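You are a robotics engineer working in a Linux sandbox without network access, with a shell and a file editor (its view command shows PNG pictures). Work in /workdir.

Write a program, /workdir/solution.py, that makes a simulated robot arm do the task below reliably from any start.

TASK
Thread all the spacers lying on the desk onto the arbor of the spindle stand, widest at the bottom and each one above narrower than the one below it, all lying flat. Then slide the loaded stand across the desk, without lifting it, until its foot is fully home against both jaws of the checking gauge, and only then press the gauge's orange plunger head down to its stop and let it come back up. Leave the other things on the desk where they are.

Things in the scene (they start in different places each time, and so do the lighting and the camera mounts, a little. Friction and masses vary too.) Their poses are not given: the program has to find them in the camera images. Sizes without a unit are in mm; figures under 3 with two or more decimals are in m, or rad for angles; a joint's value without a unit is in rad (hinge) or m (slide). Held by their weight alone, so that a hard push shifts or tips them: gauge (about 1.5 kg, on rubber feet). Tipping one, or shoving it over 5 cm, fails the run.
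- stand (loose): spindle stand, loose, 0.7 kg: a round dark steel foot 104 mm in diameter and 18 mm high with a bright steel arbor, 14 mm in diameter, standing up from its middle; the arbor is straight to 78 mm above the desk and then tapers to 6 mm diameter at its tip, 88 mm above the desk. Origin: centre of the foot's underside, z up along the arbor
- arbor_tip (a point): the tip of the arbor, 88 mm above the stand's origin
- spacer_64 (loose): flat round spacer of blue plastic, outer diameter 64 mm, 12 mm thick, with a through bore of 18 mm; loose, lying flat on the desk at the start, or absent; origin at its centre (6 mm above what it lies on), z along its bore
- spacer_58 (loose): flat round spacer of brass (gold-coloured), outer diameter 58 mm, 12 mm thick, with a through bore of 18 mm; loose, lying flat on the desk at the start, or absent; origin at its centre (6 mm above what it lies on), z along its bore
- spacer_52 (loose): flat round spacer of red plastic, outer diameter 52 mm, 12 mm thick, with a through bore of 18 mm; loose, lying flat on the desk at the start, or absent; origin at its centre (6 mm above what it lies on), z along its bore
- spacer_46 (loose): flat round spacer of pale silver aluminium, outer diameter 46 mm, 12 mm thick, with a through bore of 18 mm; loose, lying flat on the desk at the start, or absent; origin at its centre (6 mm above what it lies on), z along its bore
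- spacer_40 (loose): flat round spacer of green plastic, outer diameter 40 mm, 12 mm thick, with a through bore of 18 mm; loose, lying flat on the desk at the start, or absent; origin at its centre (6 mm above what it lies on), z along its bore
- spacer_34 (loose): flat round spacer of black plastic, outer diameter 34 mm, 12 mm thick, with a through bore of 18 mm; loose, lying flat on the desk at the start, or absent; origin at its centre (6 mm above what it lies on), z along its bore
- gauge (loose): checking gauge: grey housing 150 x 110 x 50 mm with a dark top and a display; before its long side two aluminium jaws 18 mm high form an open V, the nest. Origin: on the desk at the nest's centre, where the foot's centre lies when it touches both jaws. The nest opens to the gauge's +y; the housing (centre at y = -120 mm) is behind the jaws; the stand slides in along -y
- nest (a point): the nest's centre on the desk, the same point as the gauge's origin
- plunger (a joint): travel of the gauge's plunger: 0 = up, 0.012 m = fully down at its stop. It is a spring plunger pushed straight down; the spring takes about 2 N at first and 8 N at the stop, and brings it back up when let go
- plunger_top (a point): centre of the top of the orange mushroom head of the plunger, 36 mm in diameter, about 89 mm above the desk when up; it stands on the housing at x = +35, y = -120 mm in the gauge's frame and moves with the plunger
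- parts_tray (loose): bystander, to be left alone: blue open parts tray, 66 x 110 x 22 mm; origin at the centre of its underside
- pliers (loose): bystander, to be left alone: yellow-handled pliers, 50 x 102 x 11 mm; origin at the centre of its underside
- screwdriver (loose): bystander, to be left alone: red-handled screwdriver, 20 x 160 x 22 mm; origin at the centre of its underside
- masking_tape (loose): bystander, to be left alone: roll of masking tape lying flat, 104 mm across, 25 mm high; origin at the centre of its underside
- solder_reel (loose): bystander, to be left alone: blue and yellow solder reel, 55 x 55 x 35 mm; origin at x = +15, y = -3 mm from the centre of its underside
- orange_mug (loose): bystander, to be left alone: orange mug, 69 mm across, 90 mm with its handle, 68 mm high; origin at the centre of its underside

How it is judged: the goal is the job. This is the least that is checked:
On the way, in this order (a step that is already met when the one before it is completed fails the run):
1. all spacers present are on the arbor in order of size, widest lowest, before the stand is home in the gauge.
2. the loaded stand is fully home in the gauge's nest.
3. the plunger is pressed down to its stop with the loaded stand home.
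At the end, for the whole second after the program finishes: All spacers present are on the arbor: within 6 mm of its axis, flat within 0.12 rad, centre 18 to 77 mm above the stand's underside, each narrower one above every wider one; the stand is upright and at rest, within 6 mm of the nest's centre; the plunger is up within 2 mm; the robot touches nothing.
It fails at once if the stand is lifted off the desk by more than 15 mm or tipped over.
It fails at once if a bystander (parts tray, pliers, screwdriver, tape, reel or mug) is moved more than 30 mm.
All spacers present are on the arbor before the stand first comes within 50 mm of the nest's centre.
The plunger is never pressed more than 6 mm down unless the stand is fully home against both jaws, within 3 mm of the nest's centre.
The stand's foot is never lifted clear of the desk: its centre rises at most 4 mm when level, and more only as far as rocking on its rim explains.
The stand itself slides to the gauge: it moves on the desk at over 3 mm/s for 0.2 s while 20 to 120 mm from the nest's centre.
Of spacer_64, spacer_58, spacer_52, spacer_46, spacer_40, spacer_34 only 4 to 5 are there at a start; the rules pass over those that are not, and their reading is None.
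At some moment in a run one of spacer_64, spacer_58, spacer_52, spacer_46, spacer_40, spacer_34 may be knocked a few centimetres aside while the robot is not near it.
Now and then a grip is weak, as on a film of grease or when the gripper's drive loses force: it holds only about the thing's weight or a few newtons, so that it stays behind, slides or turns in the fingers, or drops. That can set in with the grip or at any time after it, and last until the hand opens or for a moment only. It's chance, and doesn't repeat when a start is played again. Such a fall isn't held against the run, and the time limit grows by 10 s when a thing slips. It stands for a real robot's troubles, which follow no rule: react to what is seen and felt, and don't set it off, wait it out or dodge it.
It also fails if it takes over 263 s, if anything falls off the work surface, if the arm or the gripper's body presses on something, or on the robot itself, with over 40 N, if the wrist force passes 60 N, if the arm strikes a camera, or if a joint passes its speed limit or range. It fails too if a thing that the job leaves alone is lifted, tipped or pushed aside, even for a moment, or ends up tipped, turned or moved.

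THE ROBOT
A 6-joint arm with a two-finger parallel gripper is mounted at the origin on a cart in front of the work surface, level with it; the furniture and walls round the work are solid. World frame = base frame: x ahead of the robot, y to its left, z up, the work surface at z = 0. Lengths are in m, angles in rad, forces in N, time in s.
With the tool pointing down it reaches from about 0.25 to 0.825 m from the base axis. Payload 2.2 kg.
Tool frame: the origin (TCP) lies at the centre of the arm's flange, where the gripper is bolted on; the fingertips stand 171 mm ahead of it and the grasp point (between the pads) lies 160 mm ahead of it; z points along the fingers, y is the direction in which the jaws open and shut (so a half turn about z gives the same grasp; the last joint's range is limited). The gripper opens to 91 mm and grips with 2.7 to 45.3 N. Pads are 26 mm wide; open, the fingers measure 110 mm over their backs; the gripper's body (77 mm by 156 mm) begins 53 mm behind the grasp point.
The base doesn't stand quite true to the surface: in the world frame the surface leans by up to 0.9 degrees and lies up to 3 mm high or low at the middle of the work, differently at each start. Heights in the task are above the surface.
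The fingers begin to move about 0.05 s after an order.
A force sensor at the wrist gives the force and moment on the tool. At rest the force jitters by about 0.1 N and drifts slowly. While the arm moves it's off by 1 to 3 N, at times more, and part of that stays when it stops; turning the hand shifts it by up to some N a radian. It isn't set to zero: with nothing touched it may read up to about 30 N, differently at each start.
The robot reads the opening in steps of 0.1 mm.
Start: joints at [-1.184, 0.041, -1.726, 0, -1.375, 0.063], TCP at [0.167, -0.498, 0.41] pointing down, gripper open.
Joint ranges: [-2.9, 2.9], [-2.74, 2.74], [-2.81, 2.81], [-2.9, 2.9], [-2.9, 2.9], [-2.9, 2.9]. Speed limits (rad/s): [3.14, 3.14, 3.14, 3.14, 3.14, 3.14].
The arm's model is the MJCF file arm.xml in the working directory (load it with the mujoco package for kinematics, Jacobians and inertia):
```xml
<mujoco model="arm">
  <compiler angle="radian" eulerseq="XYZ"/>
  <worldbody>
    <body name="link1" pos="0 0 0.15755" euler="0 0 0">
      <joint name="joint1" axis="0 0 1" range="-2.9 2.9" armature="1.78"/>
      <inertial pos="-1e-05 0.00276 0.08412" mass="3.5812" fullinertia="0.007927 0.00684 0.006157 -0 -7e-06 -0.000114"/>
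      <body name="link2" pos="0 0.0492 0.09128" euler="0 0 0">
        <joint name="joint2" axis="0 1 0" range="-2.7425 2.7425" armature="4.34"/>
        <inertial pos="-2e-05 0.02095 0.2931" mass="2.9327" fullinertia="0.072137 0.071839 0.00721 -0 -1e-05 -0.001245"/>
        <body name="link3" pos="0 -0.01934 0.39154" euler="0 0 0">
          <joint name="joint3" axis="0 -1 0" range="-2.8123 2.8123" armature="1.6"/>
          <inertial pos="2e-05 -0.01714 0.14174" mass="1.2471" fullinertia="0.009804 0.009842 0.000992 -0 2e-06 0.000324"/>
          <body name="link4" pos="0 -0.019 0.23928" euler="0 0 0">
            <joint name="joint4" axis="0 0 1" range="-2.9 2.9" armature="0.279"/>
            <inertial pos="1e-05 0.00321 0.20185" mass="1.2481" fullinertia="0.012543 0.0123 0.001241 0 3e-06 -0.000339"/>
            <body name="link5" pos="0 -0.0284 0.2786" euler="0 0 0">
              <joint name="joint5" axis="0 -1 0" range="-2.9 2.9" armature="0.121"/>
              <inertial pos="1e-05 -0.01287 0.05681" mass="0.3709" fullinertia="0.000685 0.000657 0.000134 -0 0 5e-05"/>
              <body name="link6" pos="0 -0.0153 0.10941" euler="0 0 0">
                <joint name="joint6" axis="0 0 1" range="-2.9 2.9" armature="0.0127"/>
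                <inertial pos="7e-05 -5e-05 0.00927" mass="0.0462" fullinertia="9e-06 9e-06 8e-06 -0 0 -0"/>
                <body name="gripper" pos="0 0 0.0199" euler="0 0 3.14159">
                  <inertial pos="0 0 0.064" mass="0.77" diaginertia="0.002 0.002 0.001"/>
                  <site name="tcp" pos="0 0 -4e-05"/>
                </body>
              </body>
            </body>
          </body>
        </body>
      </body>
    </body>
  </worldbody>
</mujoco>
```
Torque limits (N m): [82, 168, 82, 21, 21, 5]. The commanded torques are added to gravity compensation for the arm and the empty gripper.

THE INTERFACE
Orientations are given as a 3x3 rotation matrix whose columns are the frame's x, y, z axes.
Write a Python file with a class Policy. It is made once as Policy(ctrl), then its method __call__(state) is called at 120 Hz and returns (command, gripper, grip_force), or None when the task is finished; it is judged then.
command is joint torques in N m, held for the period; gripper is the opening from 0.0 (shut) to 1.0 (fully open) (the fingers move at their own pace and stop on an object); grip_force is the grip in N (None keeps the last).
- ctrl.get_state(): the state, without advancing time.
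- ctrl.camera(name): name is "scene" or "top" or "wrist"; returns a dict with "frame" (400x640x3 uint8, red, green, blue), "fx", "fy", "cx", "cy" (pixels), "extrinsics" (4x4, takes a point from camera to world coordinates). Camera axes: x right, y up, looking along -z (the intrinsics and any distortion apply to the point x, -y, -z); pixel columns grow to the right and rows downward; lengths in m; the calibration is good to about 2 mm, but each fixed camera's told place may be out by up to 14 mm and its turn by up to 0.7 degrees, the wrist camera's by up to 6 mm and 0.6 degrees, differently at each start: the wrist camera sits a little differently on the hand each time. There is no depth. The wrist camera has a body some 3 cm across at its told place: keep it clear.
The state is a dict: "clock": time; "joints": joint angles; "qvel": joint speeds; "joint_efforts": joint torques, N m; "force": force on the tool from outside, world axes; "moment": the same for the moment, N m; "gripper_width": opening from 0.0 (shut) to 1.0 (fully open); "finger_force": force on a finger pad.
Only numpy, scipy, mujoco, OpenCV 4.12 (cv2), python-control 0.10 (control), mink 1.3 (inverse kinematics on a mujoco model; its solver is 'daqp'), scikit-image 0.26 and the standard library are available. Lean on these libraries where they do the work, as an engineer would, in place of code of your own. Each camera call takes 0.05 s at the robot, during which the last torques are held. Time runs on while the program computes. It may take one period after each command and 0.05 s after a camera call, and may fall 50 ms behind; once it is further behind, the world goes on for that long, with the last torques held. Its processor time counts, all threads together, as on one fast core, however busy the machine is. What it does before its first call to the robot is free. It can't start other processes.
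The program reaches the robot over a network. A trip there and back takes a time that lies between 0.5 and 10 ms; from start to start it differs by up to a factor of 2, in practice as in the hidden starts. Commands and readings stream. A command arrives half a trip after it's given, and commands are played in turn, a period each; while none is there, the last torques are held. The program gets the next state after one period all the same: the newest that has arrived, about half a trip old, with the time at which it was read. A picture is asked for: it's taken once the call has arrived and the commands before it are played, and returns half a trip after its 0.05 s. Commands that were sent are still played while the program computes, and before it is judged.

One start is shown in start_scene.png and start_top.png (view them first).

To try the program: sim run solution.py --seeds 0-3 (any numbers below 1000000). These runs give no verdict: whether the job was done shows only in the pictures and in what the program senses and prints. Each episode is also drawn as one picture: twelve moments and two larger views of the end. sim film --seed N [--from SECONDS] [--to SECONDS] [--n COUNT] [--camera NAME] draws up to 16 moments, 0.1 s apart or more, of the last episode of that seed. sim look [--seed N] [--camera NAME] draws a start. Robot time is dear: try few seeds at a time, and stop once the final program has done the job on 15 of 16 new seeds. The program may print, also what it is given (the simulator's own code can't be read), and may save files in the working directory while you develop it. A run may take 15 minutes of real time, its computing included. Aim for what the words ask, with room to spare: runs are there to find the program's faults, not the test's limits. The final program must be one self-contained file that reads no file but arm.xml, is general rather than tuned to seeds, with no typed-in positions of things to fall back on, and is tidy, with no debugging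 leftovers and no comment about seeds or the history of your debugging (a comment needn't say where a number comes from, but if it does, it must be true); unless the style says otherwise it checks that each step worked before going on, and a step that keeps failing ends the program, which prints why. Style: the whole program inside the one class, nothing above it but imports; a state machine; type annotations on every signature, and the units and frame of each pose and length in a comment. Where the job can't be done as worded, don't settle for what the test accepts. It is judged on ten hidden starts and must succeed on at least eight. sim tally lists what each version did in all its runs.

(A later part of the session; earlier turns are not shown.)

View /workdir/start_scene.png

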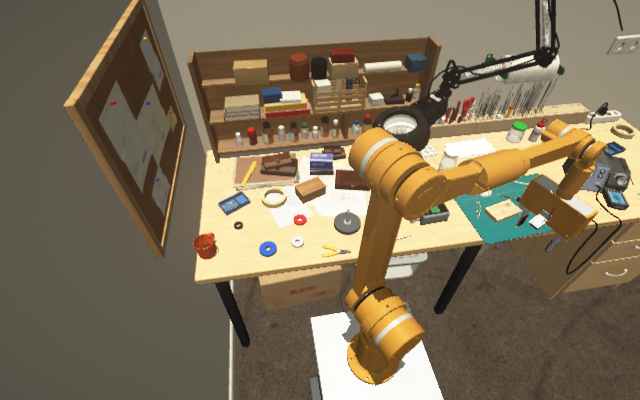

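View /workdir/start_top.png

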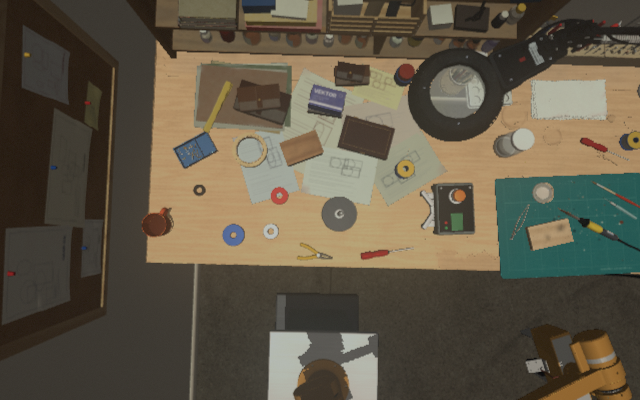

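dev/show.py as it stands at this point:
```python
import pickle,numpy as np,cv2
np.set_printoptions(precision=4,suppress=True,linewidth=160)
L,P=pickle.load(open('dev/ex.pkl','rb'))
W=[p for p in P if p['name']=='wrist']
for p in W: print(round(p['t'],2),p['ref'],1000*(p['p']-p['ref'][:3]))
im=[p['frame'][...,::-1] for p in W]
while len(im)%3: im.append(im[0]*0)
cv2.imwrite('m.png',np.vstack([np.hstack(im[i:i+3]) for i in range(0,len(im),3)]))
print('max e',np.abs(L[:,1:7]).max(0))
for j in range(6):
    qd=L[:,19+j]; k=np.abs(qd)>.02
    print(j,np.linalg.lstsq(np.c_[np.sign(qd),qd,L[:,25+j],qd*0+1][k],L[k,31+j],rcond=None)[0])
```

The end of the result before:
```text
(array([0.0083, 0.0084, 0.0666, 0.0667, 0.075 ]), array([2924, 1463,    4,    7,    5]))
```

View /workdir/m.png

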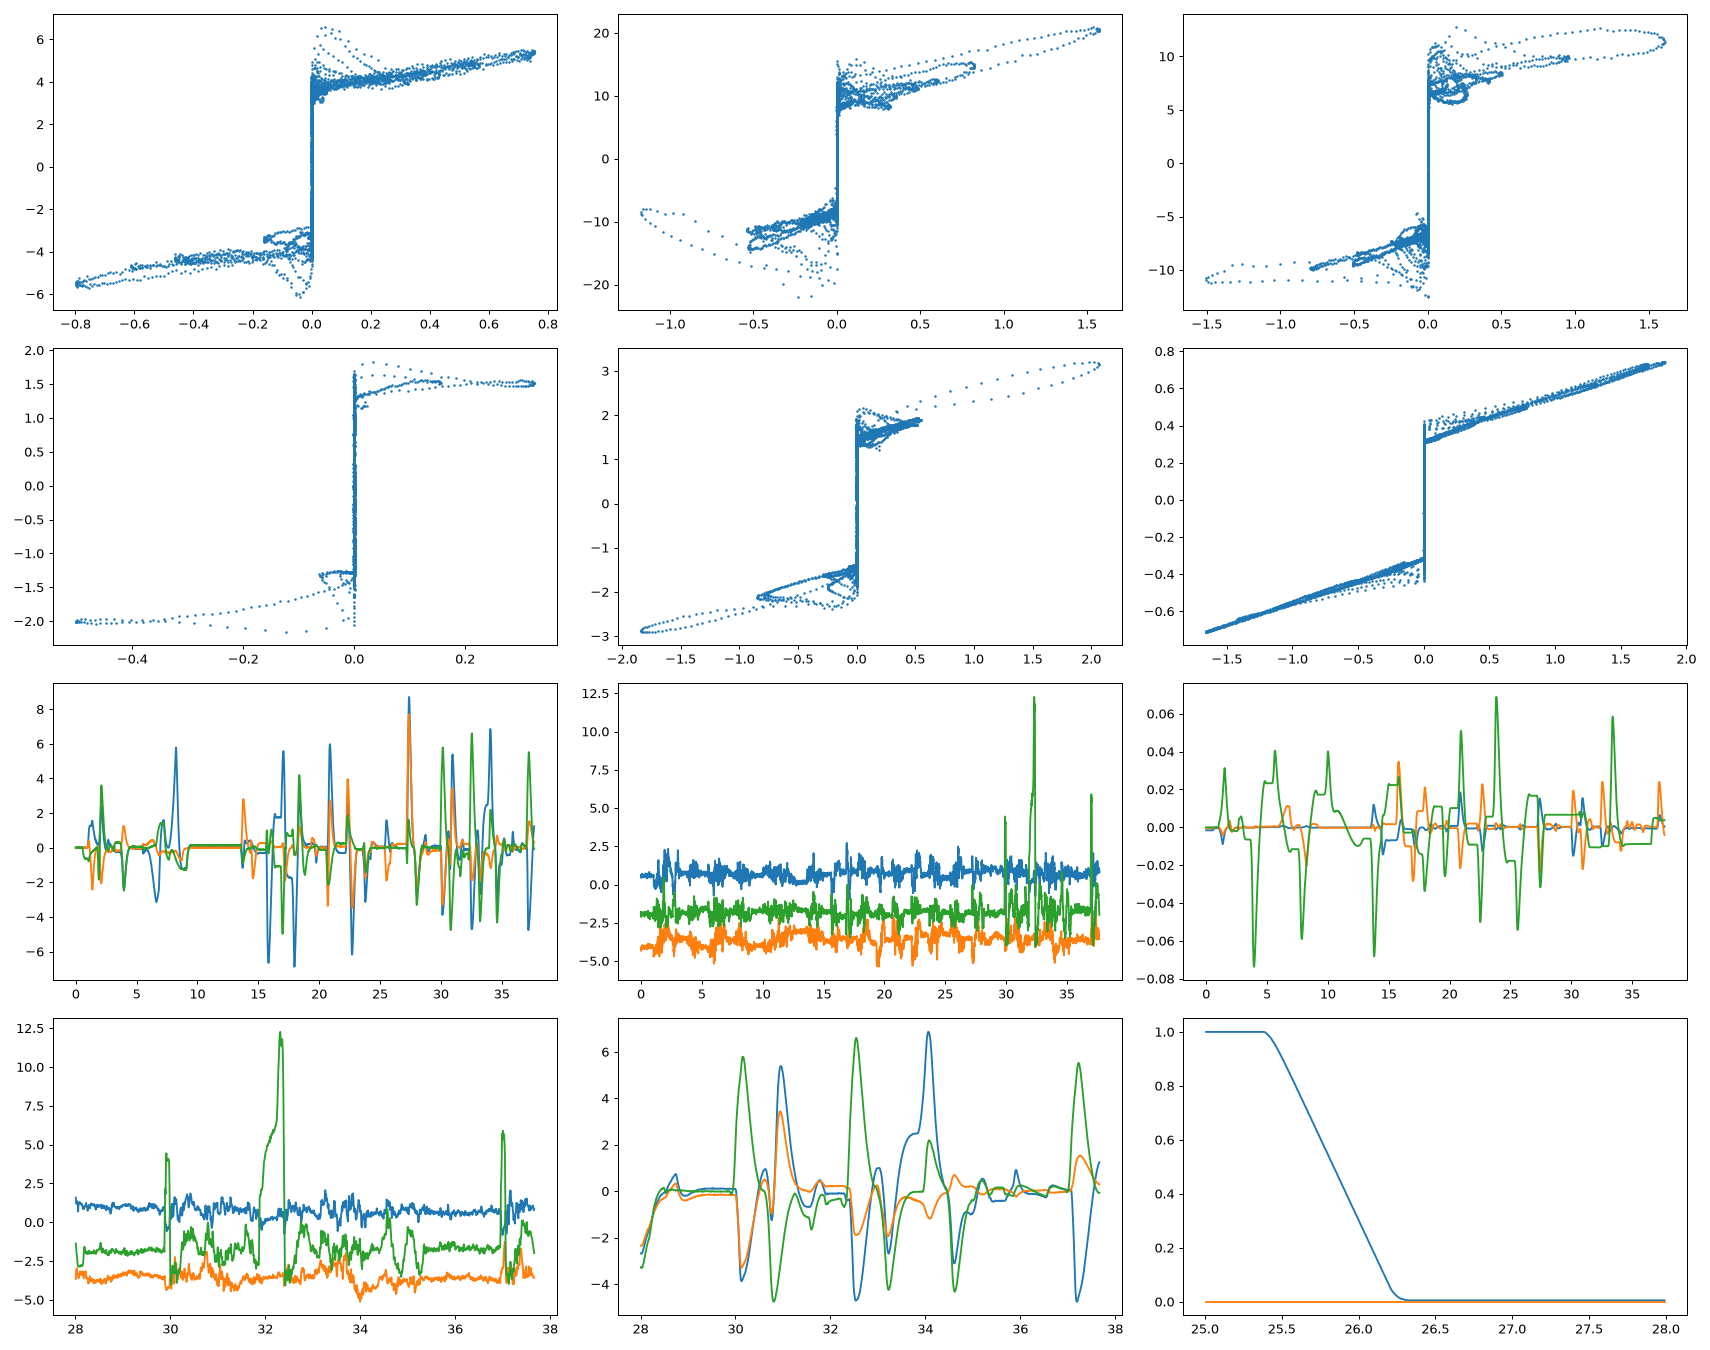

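```bash
cd /workdir; cat > dev/v0.py <<'E'
import pickle,numpy as np,cv2,time
from scipy.spatial.transform import Rotation as Rot
from scipy.optimize import least_squares
np.set_printoptions(precision=4,suppress=True,linewidth=160)
L,P=pickle.load(open('dev/ex.pkl','rb'))
W=[p for p in P if p['name']=='wrist']
def cam(v,c=np.zeros(9)):
    E=v['extrinsics']; R=E[:3,:3]; return R@Rot.from_rotvec(c[3:6]).as_matrix(), E[:3,3]+R@c[:3]
def proj(v,X,c=np.zeros(9)):
    R,o=cam(v,c); Y=(X-o)@R; x=Y[...,0]/-Y[...,2]; y=Y[...,1]/Y[...,2]
    k=1+c[6]+c[7]*(x*x+y*y)
    return np.stack([v['cx']+v['fx']*x*k,v['cy']+v['fy']*y*k],-1)
def samp(im,uv): return cv2.remap(im,uv[...,0].astype('f4'),uv[...,1].astype('f4'),cv2.INTER_LINEAR,borderMode=cv2.BORDER_REPLICATE)
def ortho(v,c0,half,z,res,c=np.zeros(9),yaw=0):
    g=np.arange(-half,half,res); X,Y=np.meshgrid(g,-g); cs,sn=np.cos(yaw),np.sin(yaw)
    return samp(v['frame'],proj(v,np.stack([c0[0]+X*cs-Y*sn,c0[1]+X*sn+Y*cs,X*0+z],-1),c))
def circ(c,r,n=64):
    a=np.arange(n)*2*np.pi/n+.03; u=np.c_[np.cos(a),np.sin(a),0*a]; return c+r*u,u
def edges(v,X,N,reach,c):
    uv=proj(v,X,c); T=np.cross(N,[0,0,1.]); t=proj(v,X+1e-4*T,c)-uv; t/=np.linalg.norm(t,axis=1)[:,None]; n=np.c_[-t[:,1],t[:,0]]
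    s=np.arange(-reach-1,reach+1.1,.5)
    pr=samp(v['log'],uv[:,None]+s[None,:,None]*n[:,None]); g=np.linalg.norm(pr[:,2:]-pr[:,:-2],axis=2); s=s[1:-1]
    pk=(g[:,1:-1]>=g[:,:-2])&(g[:,1:-1]>g[:,2:]); w=np.sqrt(g[:,1:-1])*pk*np.exp(-.5*(s[1:-1]/reach)**2)
    k=w.argmax(1)+1; i=np.arange(len(k)); a,b,cc=g[i,k-1],g[i,k],g[i,k+1]
    off=s[k]+.25*(a-cc)/np.minimum(a-2*b+cc,-1e-6); ok=(w.max(1)>.15)&(uv>3).all(1)&(uv<[636,250]).all(1)
    return uv+off[:,None]*n,n,ok
def fit(v,c0,r,c):
    p=np.r_[c0[:2],r]
    for reach in (14,7,3,2):
        X,N=circ(np.r_[p[:2],c0[2]],p[2]); m,n,ok=edges(v,X,N,reach,c)
        if ok.sum()<45: return None
        f=lambda p:np.r_[((proj(v,circ(np.r_[p[:2],c0[2]],p[2])[0],c)-m)*n).sum(1)[ok],(p[2]-r)*1000]
        R=least_squares(f,p,loss='cauchy',f_scale=reach/5,x_scale=1e-3); p=R.x
    return p,(m,n,ok),np.median(np.abs(R.fun))
O=[(.512,-.012,.018,.052),(.441,.15,.012,.029),(.43,.283,.012,.02),(.427,.382,.012,.026),(.535,.4,.012,.032),(.558,.284,.012,.017)]
for v in W: v['log']=np.log(v['frame'].astype('f4')+20)
if __name__=='__main__':
  c=np.zeros(9); pos=np.array(O)
  for it in range(2):
    obs=[]
    for i,v in enumerate(W):
        for j,o in enumerate(pos):
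            r=fit(v,o[:3],O[j][3],c)
            if r and r[2]<.45:
                obs.append((v,j,r[1]))
                if it: print(i,j,r[0]*1e3,round(r[2],2))
    for free in ([6,7,8],[8],[6,8],[7,8])[:1+3*it][::-1]:
        def f(x):
            cc=x[:9]; q=x[9:].reshape(-1,4)
            return np.concatenate([((proj(v,circ(q[j,:3],q[j,3])[0],cc)-m)*n).sum(1)[ok] for v,j,(m,n,ok) in obs]+[x[free]*1e5])
        R=least_squares(f,np.r_[c,pos.ravel()],loss='soft_l1',f_scale=.4,x_scale=1e-3)
        print(free,R.cost,R.x[:9]*1e3); print(R.x[9:].reshape(-1,4)*1e3)
    c=R.x[:9];pos=R.x[9:].reshape(-1,4)
  np.save('dev/c.npy',c)
E
python dev/v0.py
```

```text
[6, 7, 8] 35.06845709609921 [-486.3218  -19.236    27.5525   17.3791   13.686     6.6715    0.        0.        0.    ]
[[ 509.3474  467.7242   66.5892   48.2318]
 [ 442.1836  632.0639   42.7295   29.1449]
 [ 345.4568  818.4274 -254.7049   39.4822]
 [ 399.5378  866.4038  -49.2891   33.6315]
 [ 538.2271  878.7184   46.0394   31.3324]
 [ 558.0004  284.0009   12.0005   17.    ]]
2 0 [509.3175 467.7524  48.279 ] 0.18
5 0 [509.4516 467.5276  48.0413] 0.18
7 0 [508.9668 467.4271  47.6365] 0.31
8 1 [442.1091 632.0428  29.2619] 0.25
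8 2 [346.3433 817.8305  15.847 ] 0.33
9 1 [442.3457 632.8474  27.8064] 0.21
9 3 [399.4703 866.3986  33.6354] 0.33
9 4 [538.2411 878.7139  31.2567] 0.14
13 1 [443.765  631.9819  30.1349] 0.43
[7, 8] 71.77672070617112 [-68.1855  -6.4986   2.3381  21.1181   1.74     3.516   22.2027  -0.       0.    ]
[[ 516.2568   45.1299   23.4525   49.9773]
 [ 441.3616  210.419     9.7655   28.9643]
 [ 169.2764  493.1131 -893.0657   31.0453]
 [ 269.0748  459.8643 -499.0421   67.2986]
 [ 516.2174  393.1554  671.2555  -34.6177]
 [ 558.0031  284.0042   12.003    17.0028]]
[6, 8] 55.568379715163566 [-26.0194  -2.2149  -7.483   16.7856  18.3634   1.3616  -0.     -49.4351  -0.    ]
[[ 518.4783    7.3882   19.6648   49.9087]
 [ 444.3857  175.2564   13.6593   28.6657]
 [ 342.4625  363.5387 -308.0366   16.3624]
 [ 450.9801  398.6622   72.0915   20.2864]
 [ 537.0247  411.3311   78.5044   24.34  ]
 [ 558.0007  284.0015   12.0009   17.0005]]
[8] 55.50919368225553 [-15.9013  -1.5207  -9.4681  15.5307  20.1157   1.3224  -6.739  -49.3668   0.    ]
[[  518.671     -2.3536    18.66      50.0329]
 [  444.4764   165.6137    13.4067    28.6682]
 [   63.1809   536.4064 -1239.1359    41.1241]
 [  285.6927   420.5417  -444.7313    63.9133]
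 [  554.3924   453.6389  -368.3932    70.7365]
 [  558.0029   284.0058    12.004     17.0042]]
[6, 7, 8] 72.22179977694191 [-37.4947  -4.0952  -3.4524  16.0949   5.4745   3.3404   0.      -0.      -0.    ]
[[ 516.8012   15.1246   20.284    50.4978]
 [ 441.585   180.6904    9.3763   29.0481]
 [ 345.1035  363.9856 -290.6683   15.9267]
 [ 463.3307  404.9784  117.3094   16.849 ]
 [ 536.4748  422.3297   58.6591   26.4669]
 [ 558.0021  284.0031   12.0018   17.0016]]
```

```bash
cd /workdir; cat > dev/v1.py <<'E'
import sys; sys.path.insert(0,'dev')
from v0 import *
def ringmap(v,c0,half,z,res,radii_list,c):
    g=np.arange(-half,half,res); X,Y=np.meshgrid(g+c0[0],g+c0[1]); G=np.stack([X,Y,X*0+z],-1)
    uv=proj(v,G,c); im=samp(v['log'],uv)
    gx=cv2.Sobel(im,-1,1,0,scale=1/4); gy=cv2.Sobel(im,-1,0,1,scale=1/4)
    a=(gx*gx-gy*gy).sum(2); b=2*(gx*gy).sum(2); m=(gx*gx+gy*gy).sum(2)+.12**2
    a/=m;b/=m
    def one(r):
        k=int(r/res)+2; x,y=np.meshgrid(*[np.arange(-k,k+1.)]*2); d=np.hypot(x,y)+1e-6; w=np.clip(1-np.abs(d-r/res),0,1); w/=w.sum()
        return cv2.filter2D(a,-1,w*(x*x-y*y)/d/d)+cv2.filter2D(b,-1,w*2*x*y/d/d)
    return G,[one(r) for r in radii_list]
if __name__=='__main__':
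  ims=[]
  for i,v in enumerate(W):
    im=cv2.resize(v['frame'][...,::-1].copy(),None,fx=1,fy=1)
    for j,o in enumerate(O):
        G,(s,)=ringmap(v,o,.09,o[2],.0015,[o[3]],np.zeros(9))
        k=np.unravel_index(s.argmax(),s.shape)
        if s[k]<.55: continue
        r=fit(v,G[k],o[3],np.zeros(9))
        print(i,j,G[k]*1e3,round(s[k],2),r and (r[0]*1e3,round(r[2],2)))
        if r:
            for p in r[1][0][r[1][2]]: im[int(round(p[1])),int(round(p[0]))]=(255,0,255)
    ims.append(im)
  cv2.imwrite('m.png',np.vstack([np.hstack(ims[i:i+3]) for i in range(2,14,3)]))
E
python dev/v1.py
```

```text
0 0 [516.5 -24.   18. ] 0.68 None
2 0 [516.5 -24.   18. ] 0.93 (array([516.4448, -24.6448,  51.6301]), np.float64(0.21))
2 1 [439.5 139.5  12. ] 0.83 None
3 0 [521. -27.  18.] 0.93 (array([521.5428, -27.1049,  51.4419]), np.float64(0.2))
4 0 [513.5 -28.5  18. ] 0.93 None
5 0 [515. -24.  18.] 0.94 (array([515.7211, -24.7291,  51.3395]), np.float64(0.25))
5 1 [439.5 138.   12. ] 0.91 None
6 0 [516.5 -25.5  18. ] 0.89 (array([517.9432, -24.1579,  52.8857]), np.float64(0.92))
6 1 [438. 141.  12.] 0.8 (array([440.1306, 138.4388,  31.0326]), np.float64(0.76))
7 0 [516.5 -24.   18. ] 0.91 (array([516.5522, -24.4653,  51.9606]), np.float64(0.36))
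7 1 [438.  139.5  12. ] 0.84 None
8 1 [439.5 139.5  12. ] 0.89 (array([440.3628, 140.9045,  29.5446]), np.float64(0.36))
8 2 [433.  272.5  12. ] 0.93 (array([433.8994, 271.8733,  20.218 ]), np.float64(0.43))
8 3 [427. 370.  12.] 0.96 (array([427.7143, 369.2794,  26.8866]), np.float64(0.79))
8 4 [538.  386.5  12. ] 0.96 (array([537.2379, 385.5725,  32.6365]), np.float64(0.68))
8 5 [561.  270.5  12. ] 0.97 (array([561.1368, 269.8939,  16.7844]), np.float64(0.18))
9 1 [439.5 139.5  12. ] 0.89 (array([440.0493, 139.4857,  28.3809]), np.float64(0.2))
9 2 [434.5 274.   12. ] 0.95 (array([434.3391, 273.6464,  20.433 ]), np.float64(0.43))
9 3 [428.5 370.   12. ] 0.94 (array([427.9357, 370.6427,  26.0372]), np.float64(0.35))
9 4 [538. 388.  12.] 0.95 (array([537.6475, 387.8121,  31.3891]), np.float64(0.19))
9 5 [561. 272.  12.] 0.95 (array([561.3887, 272.4042,  17.0612]), np.float64(0.44))
10 1 [439.5 139.5  12. ] 0.87 (array([440.0999, 139.8005,  28.9385]), np.float64(0.27))
10 2 [433.  272.5  12. ] 0.95 (array([433.1335, 270.3498,  20.9409]), np.float64(0.87))
11 2 [434.5 271.   12. ] 0.83 None
11 4 [539.5 386.5  12. ] 0.95 (array([538.2372, 385.6436,  32.4621]), np.float64(0.63))
11 5 [562.5 270.5  12. ] 0.96 (array([563.1397, 271.0526,  16.827 ]), np.float64(0.35))
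12 2 [431.5 268.   12. ] 0.92 None
12 3 [425.5 368.5  12. ] 0.94 (array([425.1949, 368.8195,  25.8618]), np.float64(0.5))
12 4 [535. 385.  12.] 0.92 (array([535.2803, 384.3708,  30.9503]), np.float64(0.28))
12 5 [553.5 275.   12. ] 0.57 None
13 1 [439.5 139.5  12. ] 0.9 (array([440.0389, 139.1595,  28.3847]), np.float64(0.23))
13 2 [434.5 271.   12. ] 0.94 (array([435.3863, 271.5625,  19.8264]), np.float64(0.48))
13 3 [427.  371.5  12. ] 0.93 None
13 4 [538.  386.5  12. ] 0.95 (array([537.7589, 385.385 ,  32.6803]), np.float64(0.87))
13 5 [561.  270.5  12. ] 0.83 (array([561.2428, 269.9197,  16.6895]), np.float64(0.28))
```

```bash
cd /workdir; cat > dev/v2.py <<'E'
import sys; sys.path.insert(0,'dev')
from v1 import *
O=np.array([(.517,-.026,.018,.052),(.44,.139,.012,.029),(.434,.272,.012,.02),(.427,.37,.012,.026),(.538,.387,.012,.032),(.561,.271,.012,.017)])
def fit2(v,c0,r,h,c):
    p=np.r_[c0[:2],r]
    for reach in (4,2,2):
        X,N=circ(np.r_[p[:2],c0[2]],p[2]); m,n,ok=edges(v,X,N,reach,c)
        o=cam(v,c)[1]; wall=((o-X)*N).sum(1)>0; wd=np.abs(((proj(v,X-[0,0,h],c)-proj(v,X,c))*n).sum(1))
        ok&=~wall|(wd>4)
        if ok.sum()<25: return None
        f=lambda p:np.r_[((proj(v,circ(np.r_[p[:2],c0[2]],p[2])[0],c)-m)*n).sum(1)[ok],(p[2]-r)*1000]
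        R=least_squares(f,p,loss='cauchy',f_scale=reach/5,x_scale=1e-3); p=R.x
    return p,(m,n,ok),np.median(np.abs(R.fun))
c=np.zeros(9); pos=O.copy()
for it in range(2):
    obs=[]
    for i,v in enumerate(W):
        for j,o in enumerate(pos):
            G,(s,)=ringmap(v,o,.06,o[2],.0015,[o[3]],c)
            k=np.unravel_index(s.argmax(),s.shape)
            if s[k]<.75: continue
            r=fit2(v,G[k],O[j][3],O[j][2],c)
            if r:
                obs.append((v,j,r[1]))
                if it: print(i,j,r[0]*1e3,r[1][2].sum(),round(r[2],2))
    for free in ([6,7,8],[8],[6,8],[7,8])[:1+3*it][::-1]:
        def f(x):
            cc=x[:9]; q=x[9:].reshape(-1,4)
            return np.concatenate([((proj(v,circ(q[j,:3],q[j,3])[0],cc)-m)*n).sum(1)[ok] for v,j,(m,n,ok) in obs]+[x[free]*1e5])
        R=least_squares(f,np.r_[c,pos.ravel()],loss='cauchy',f_scale=.5,x_scale=1e-3)
        print(free,R.cost,R.x[:9]*1e3); print(R.x[9:].reshape(-1,4)*1e3)
    c=R.x[:9];pos=R.x[9:].reshape(-1,4)
np.save('dev/c.npy',c)
ims=[ortho(W[i],(.52,-.32),.13,z,.0004,c,-np.pi/2*0)[...,::-1] for z in (.019,.051) for i in (0,1)]
cv2.imwrite('m.png',np.vstack([np.hstack(ims[:2]),np.hstack(ims[2:])]))
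E
python dev/v2.py
```

View /workdir/m.png

```text
[6, 7, 8] 92.0714931440674 [ 3.0496  1.1275  0.2275  3.2801 -1.7303 -2.7918 -0.     -0.0001 -0.    ]
[[517.9851 -28.7635  16.297   51.7123]
 [441.6698 135.9411  12.1889  28.4843]
 [435.0988 268.7195  11.8652  19.2874]
 [429.1323 367.1728  11.4963  25.3111]
 [539.9644 384.0365  10.6265  31.2963]
 [563.9434 266.7706   8.7752  16.7148]]
2 0 [518.1613 -28.605   51.7979] 50 0.15
2 1 [441.9965 135.8695  28.2807] 29 0.21
3 0 [518.0328 -28.8108  51.6214] 51 0.13
4 0 [517.806  -26.3597  51.8992] 26 0.3
5 0 [517.8737 -28.6612  51.7418] 64 0.17
6 0 [517.877  -28.9229  51.7588] 56 0.18
6 1 [441.7231 135.9731  28.5135] 58 0.19
7 0 [518.0637 -28.5803  51.942 ] 34 0.24
8 1 [441.953  136.4158  28.7937] 37 0.18
8 2 [435.3731 268.5706  19.5004] 36 0.12
8 3 [430.4135 365.3548  26.9879] 51 0.5
8 4 [540.0138 383.9973  31.2195] 53 0.18
8 5 [563.7369 266.6523  16.8639] 38 0.17
9 1 [441.6258 135.9165  28.4068] 55 0.16
9 2 [435.1158 268.7632  19.3407] 46 0.13
9 3 [429.2566 367.0644  25.4865] 37 0.14
9 4 [539.8588 384.0659  31.5106] 64 0.17
9 5 [564.036  266.7176  16.6506] 35 0.12
10 1 [441.8815 136.2945  28.7821] 44 0.22
10 2 [435.0558 268.7655  19.2763] 56 0.19
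11 4 [539.9143 383.9861  31.3507] 45 0.18
11 5 [563.9232 266.7145  16.6802] 39 0.21
12 3 [429.0276 369.1869  26.0105] 35 0.49
12 4 [540.0029 384.0591  31.1717] 58 0.22
13 1 [441.6986 135.8587  28.419 ] 40 0.23
13 2 [437.4207 268.0681  19.9269] 34 0.39
13 3 [429.2522 367.2692  25.1754] 30 0.11
13 4 [540.0006 384.0976  31.2466] 57 0.21
13 5 [563.8574 266.719   16.8024] 27 0.16
[7, 8] 75.58397282993326 [ 3.0628  1.1957 -0.3675  3.0641 -1.7297 -2.8064 -1.9418 -0.      0.    ]
[[517.9743 -28.7911  16.3048  51.6855]
 [441.6799 135.9517  12.185   28.4777]
 [435.0706 268.6737  11.7593  19.2962]
 [429.105  367.16    11.4234  25.3344]
 [539.9506 384.0265  10.487   31.2869]
 [563.9163 266.7598   8.6186  16.7241]]
[6, 8] 75.23582857061895 [ 3.0997  1.1501 -0.1051  3.1606 -1.6105 -2.8638 -0.     -2.1867  0.    ]
[[517.9523 -28.7751  16.3136  51.6495]
 [441.6337 135.9413  12.101   28.4846]
 [435.042  268.6916  11.6858  19.2943]
 [429.0961 367.1494  11.3706  25.3239]
 [539.9552 384.0045  10.5863  31.3011]
 [563.872  266.7521   8.5505  16.7264]]
[8] 75.09869364080113 [ 3.1145  1.1902 -0.4509  3.0199 -1.5775 -2.8409 -1.3762 -1.9632 -0.    ]
[[517.9511 -28.7772  16.3393  51.6448]
 [441.6471 135.9482  12.1408  28.4801]
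 [435.027  268.674   11.6453  19.3001]
 [429.0837 367.1554  11.3696  25.3348]
 [539.9464 384.0052  10.5298  31.3003]
 [563.8724 266.7482   8.533   16.7237]]
[6, 7, 8] 75.86721274265007 [ 3.0345  1.1419  0.1569  3.2654 -1.7986 -2.8363 -0.     -0.0001 -0.    ]
[[517.9802 -28.7911  16.2604  51.6991]
 [441.6659 135.9416  12.1324  28.4838]
 [435.1008 268.6988  11.837   19.2872]
 [429.1274 367.1517  11.4322  25.3188]
 [539.9668 384.0298  10.5601  31.287 ]
 [563.9237 266.7664   8.6547  16.7283]]
```

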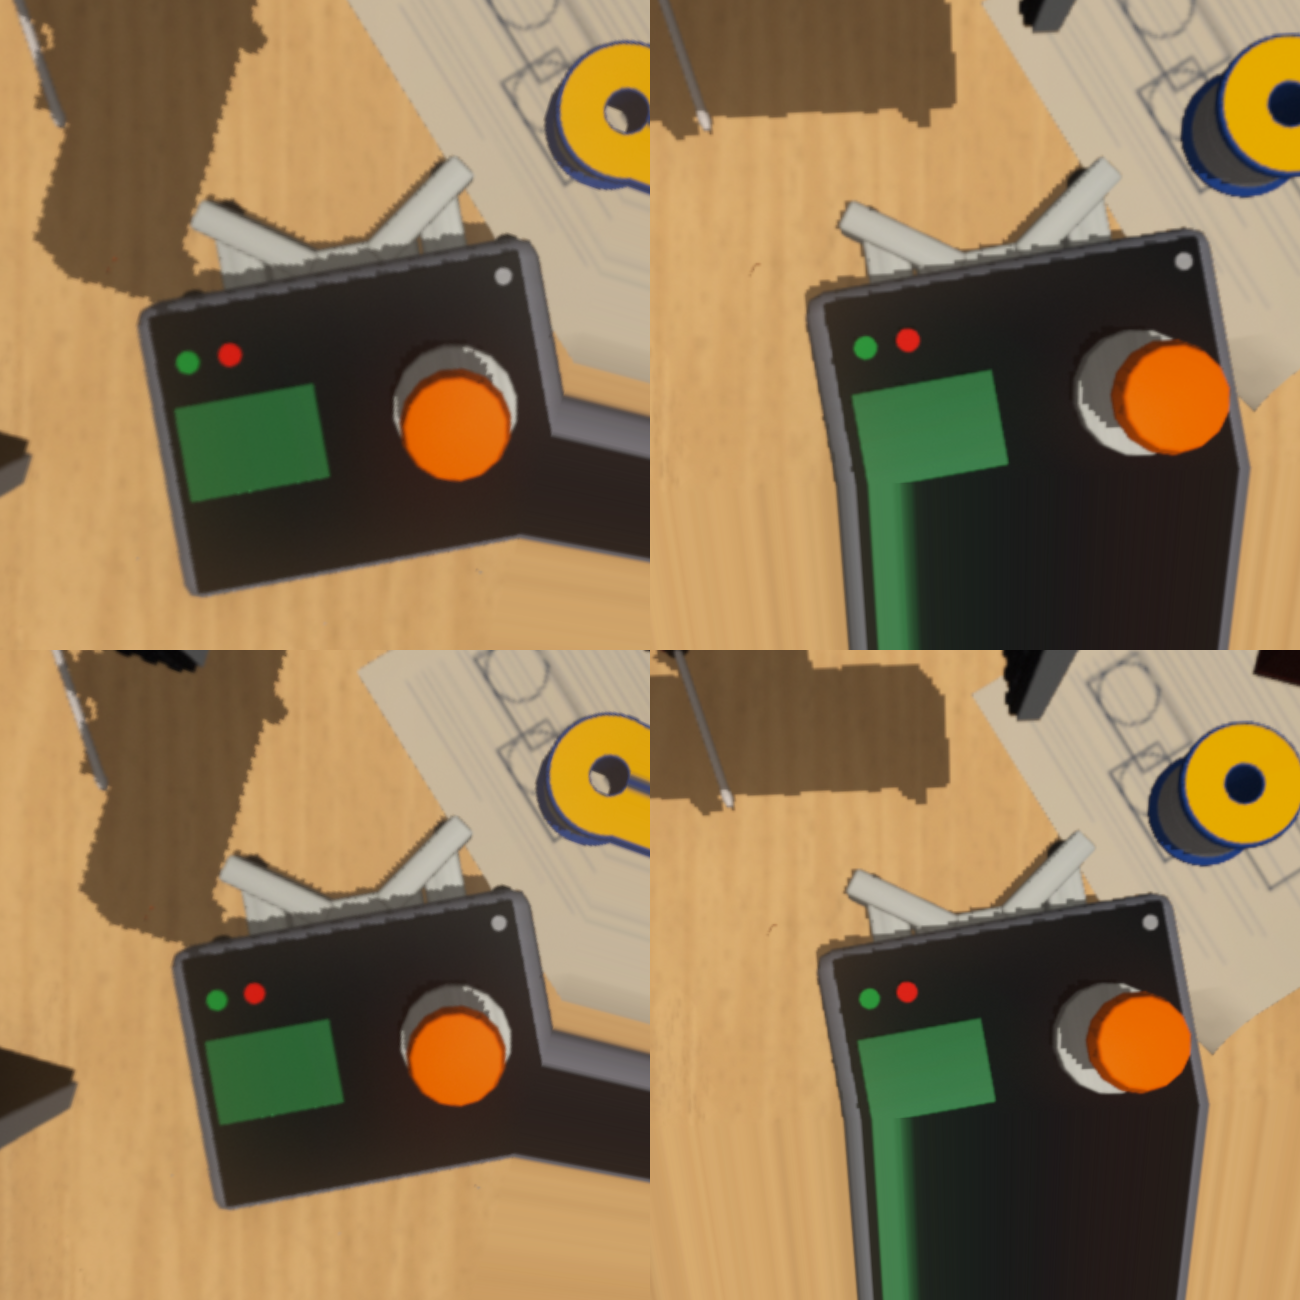

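```bash
cd /workdir; mkdir -p dev/top; for s in $(seq 7 30); do f=$(sim look --seed $s --camera top | awk '{print $2}'); cp $f dev/top/$s.png; done; for s in 1 2 3 4 5 6; do cp pics/look_$s.png dev/top/$s.png; done
python -c "
import cv2,numpy as np
c=[cv2.imread(f'dev/top/{i}.png')[110:290,120:500] for i in range(7,31)]
cv2.imwrite('m.png',cv2.resize(np.vstack([np.hstack(c[i:i+4]) for i in range(0,24,4)]),None,fx=1.3,fy=1.3,interpolation=cv2.INTER_CUBIC))"
cat > dev/g.py <<'E'
import sys; sys.path.insert(0,'dev')
from v0 import *
c=np.load('dev/c.npy')
yaw=np.radians(10.2); 
def o(i,z):
    im=ortho(W[i],(.519,-.335),.11,z,.00025,c,yaw)[...,::-1].copy()
    for k in range(0,880,40):
        im[k,::4]=(255,255,0); im[::4,k]=(255,255,0)
    return im
cv2.imwrite('m2.png',np.hstack([o(0,.017),o(0,.049)]))
E
python dev/g.py
```

View /workdir/m.png

View /workdir/m2.png

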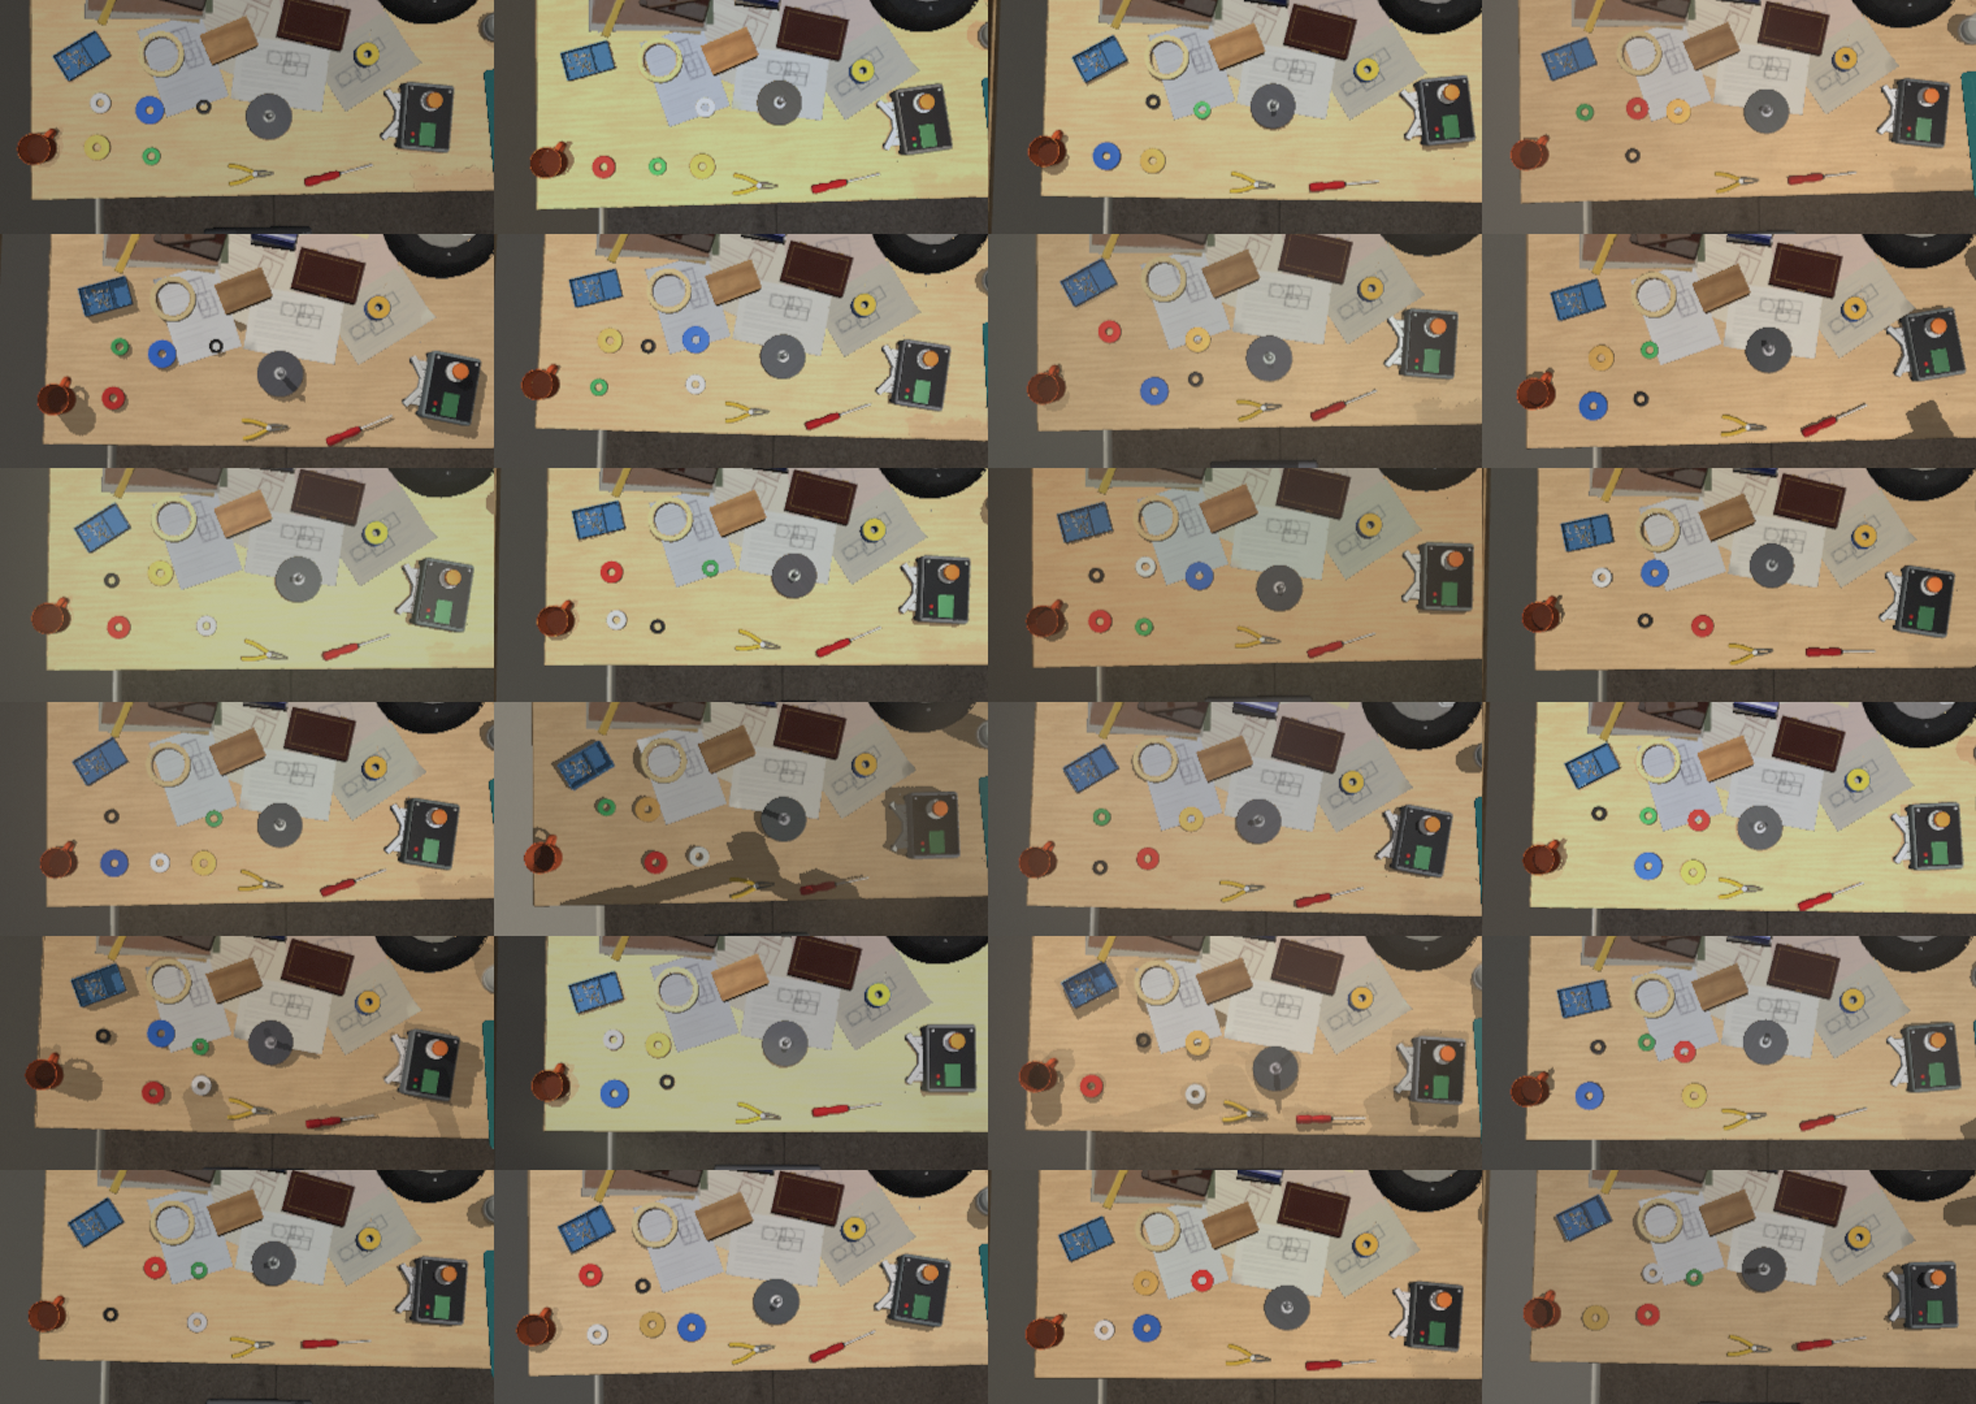

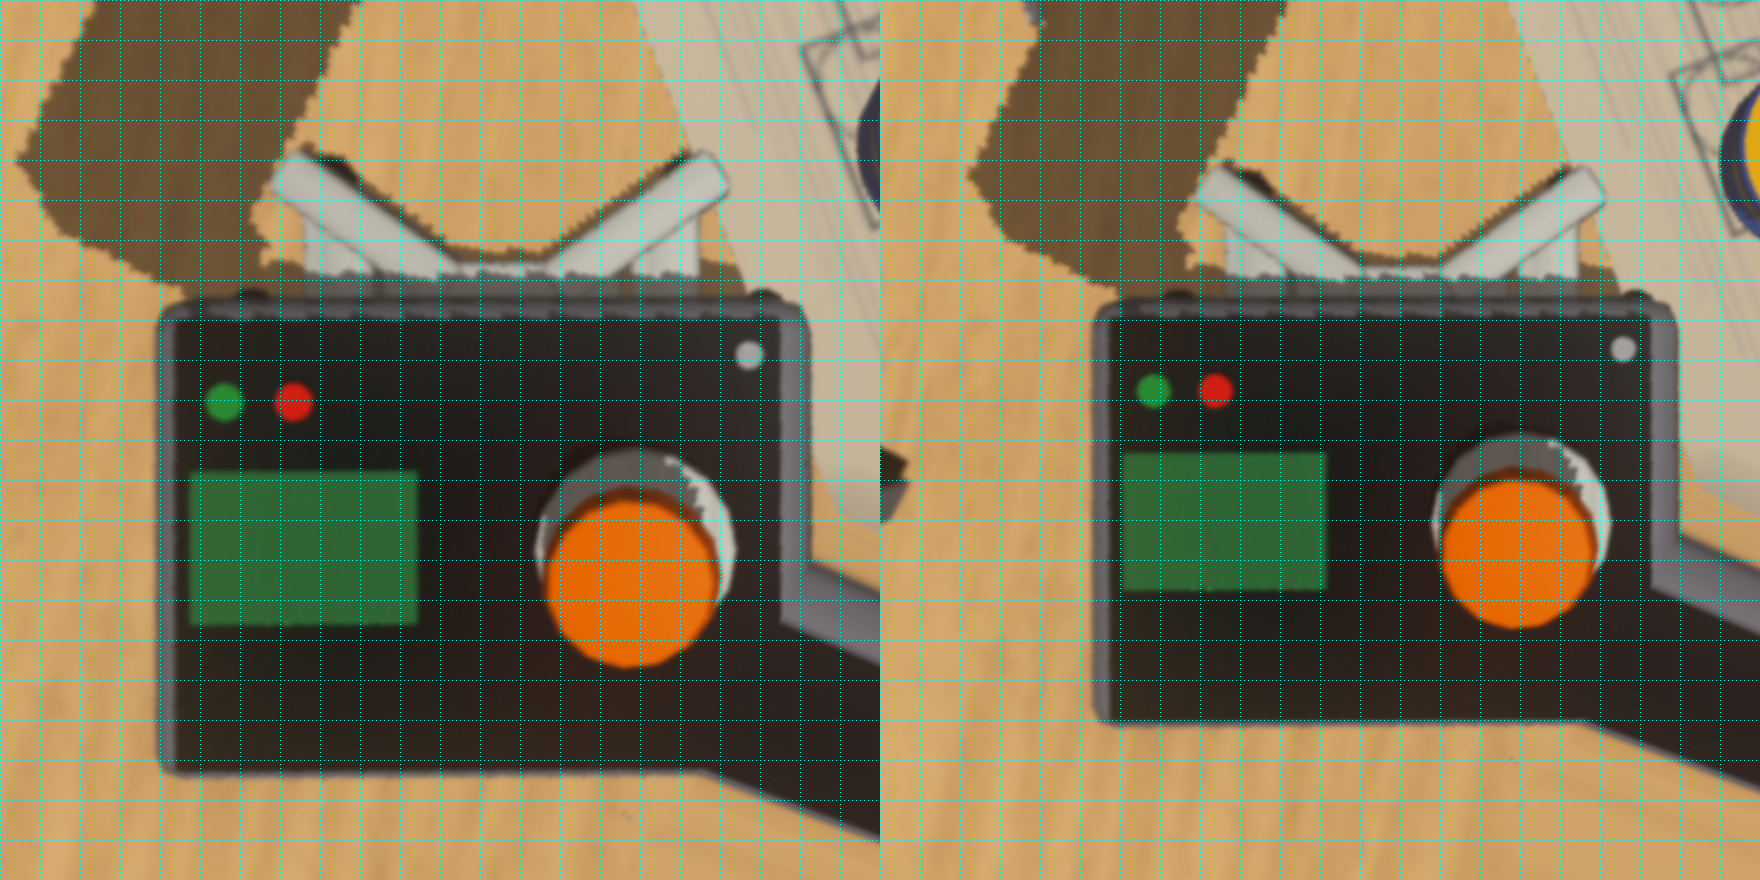

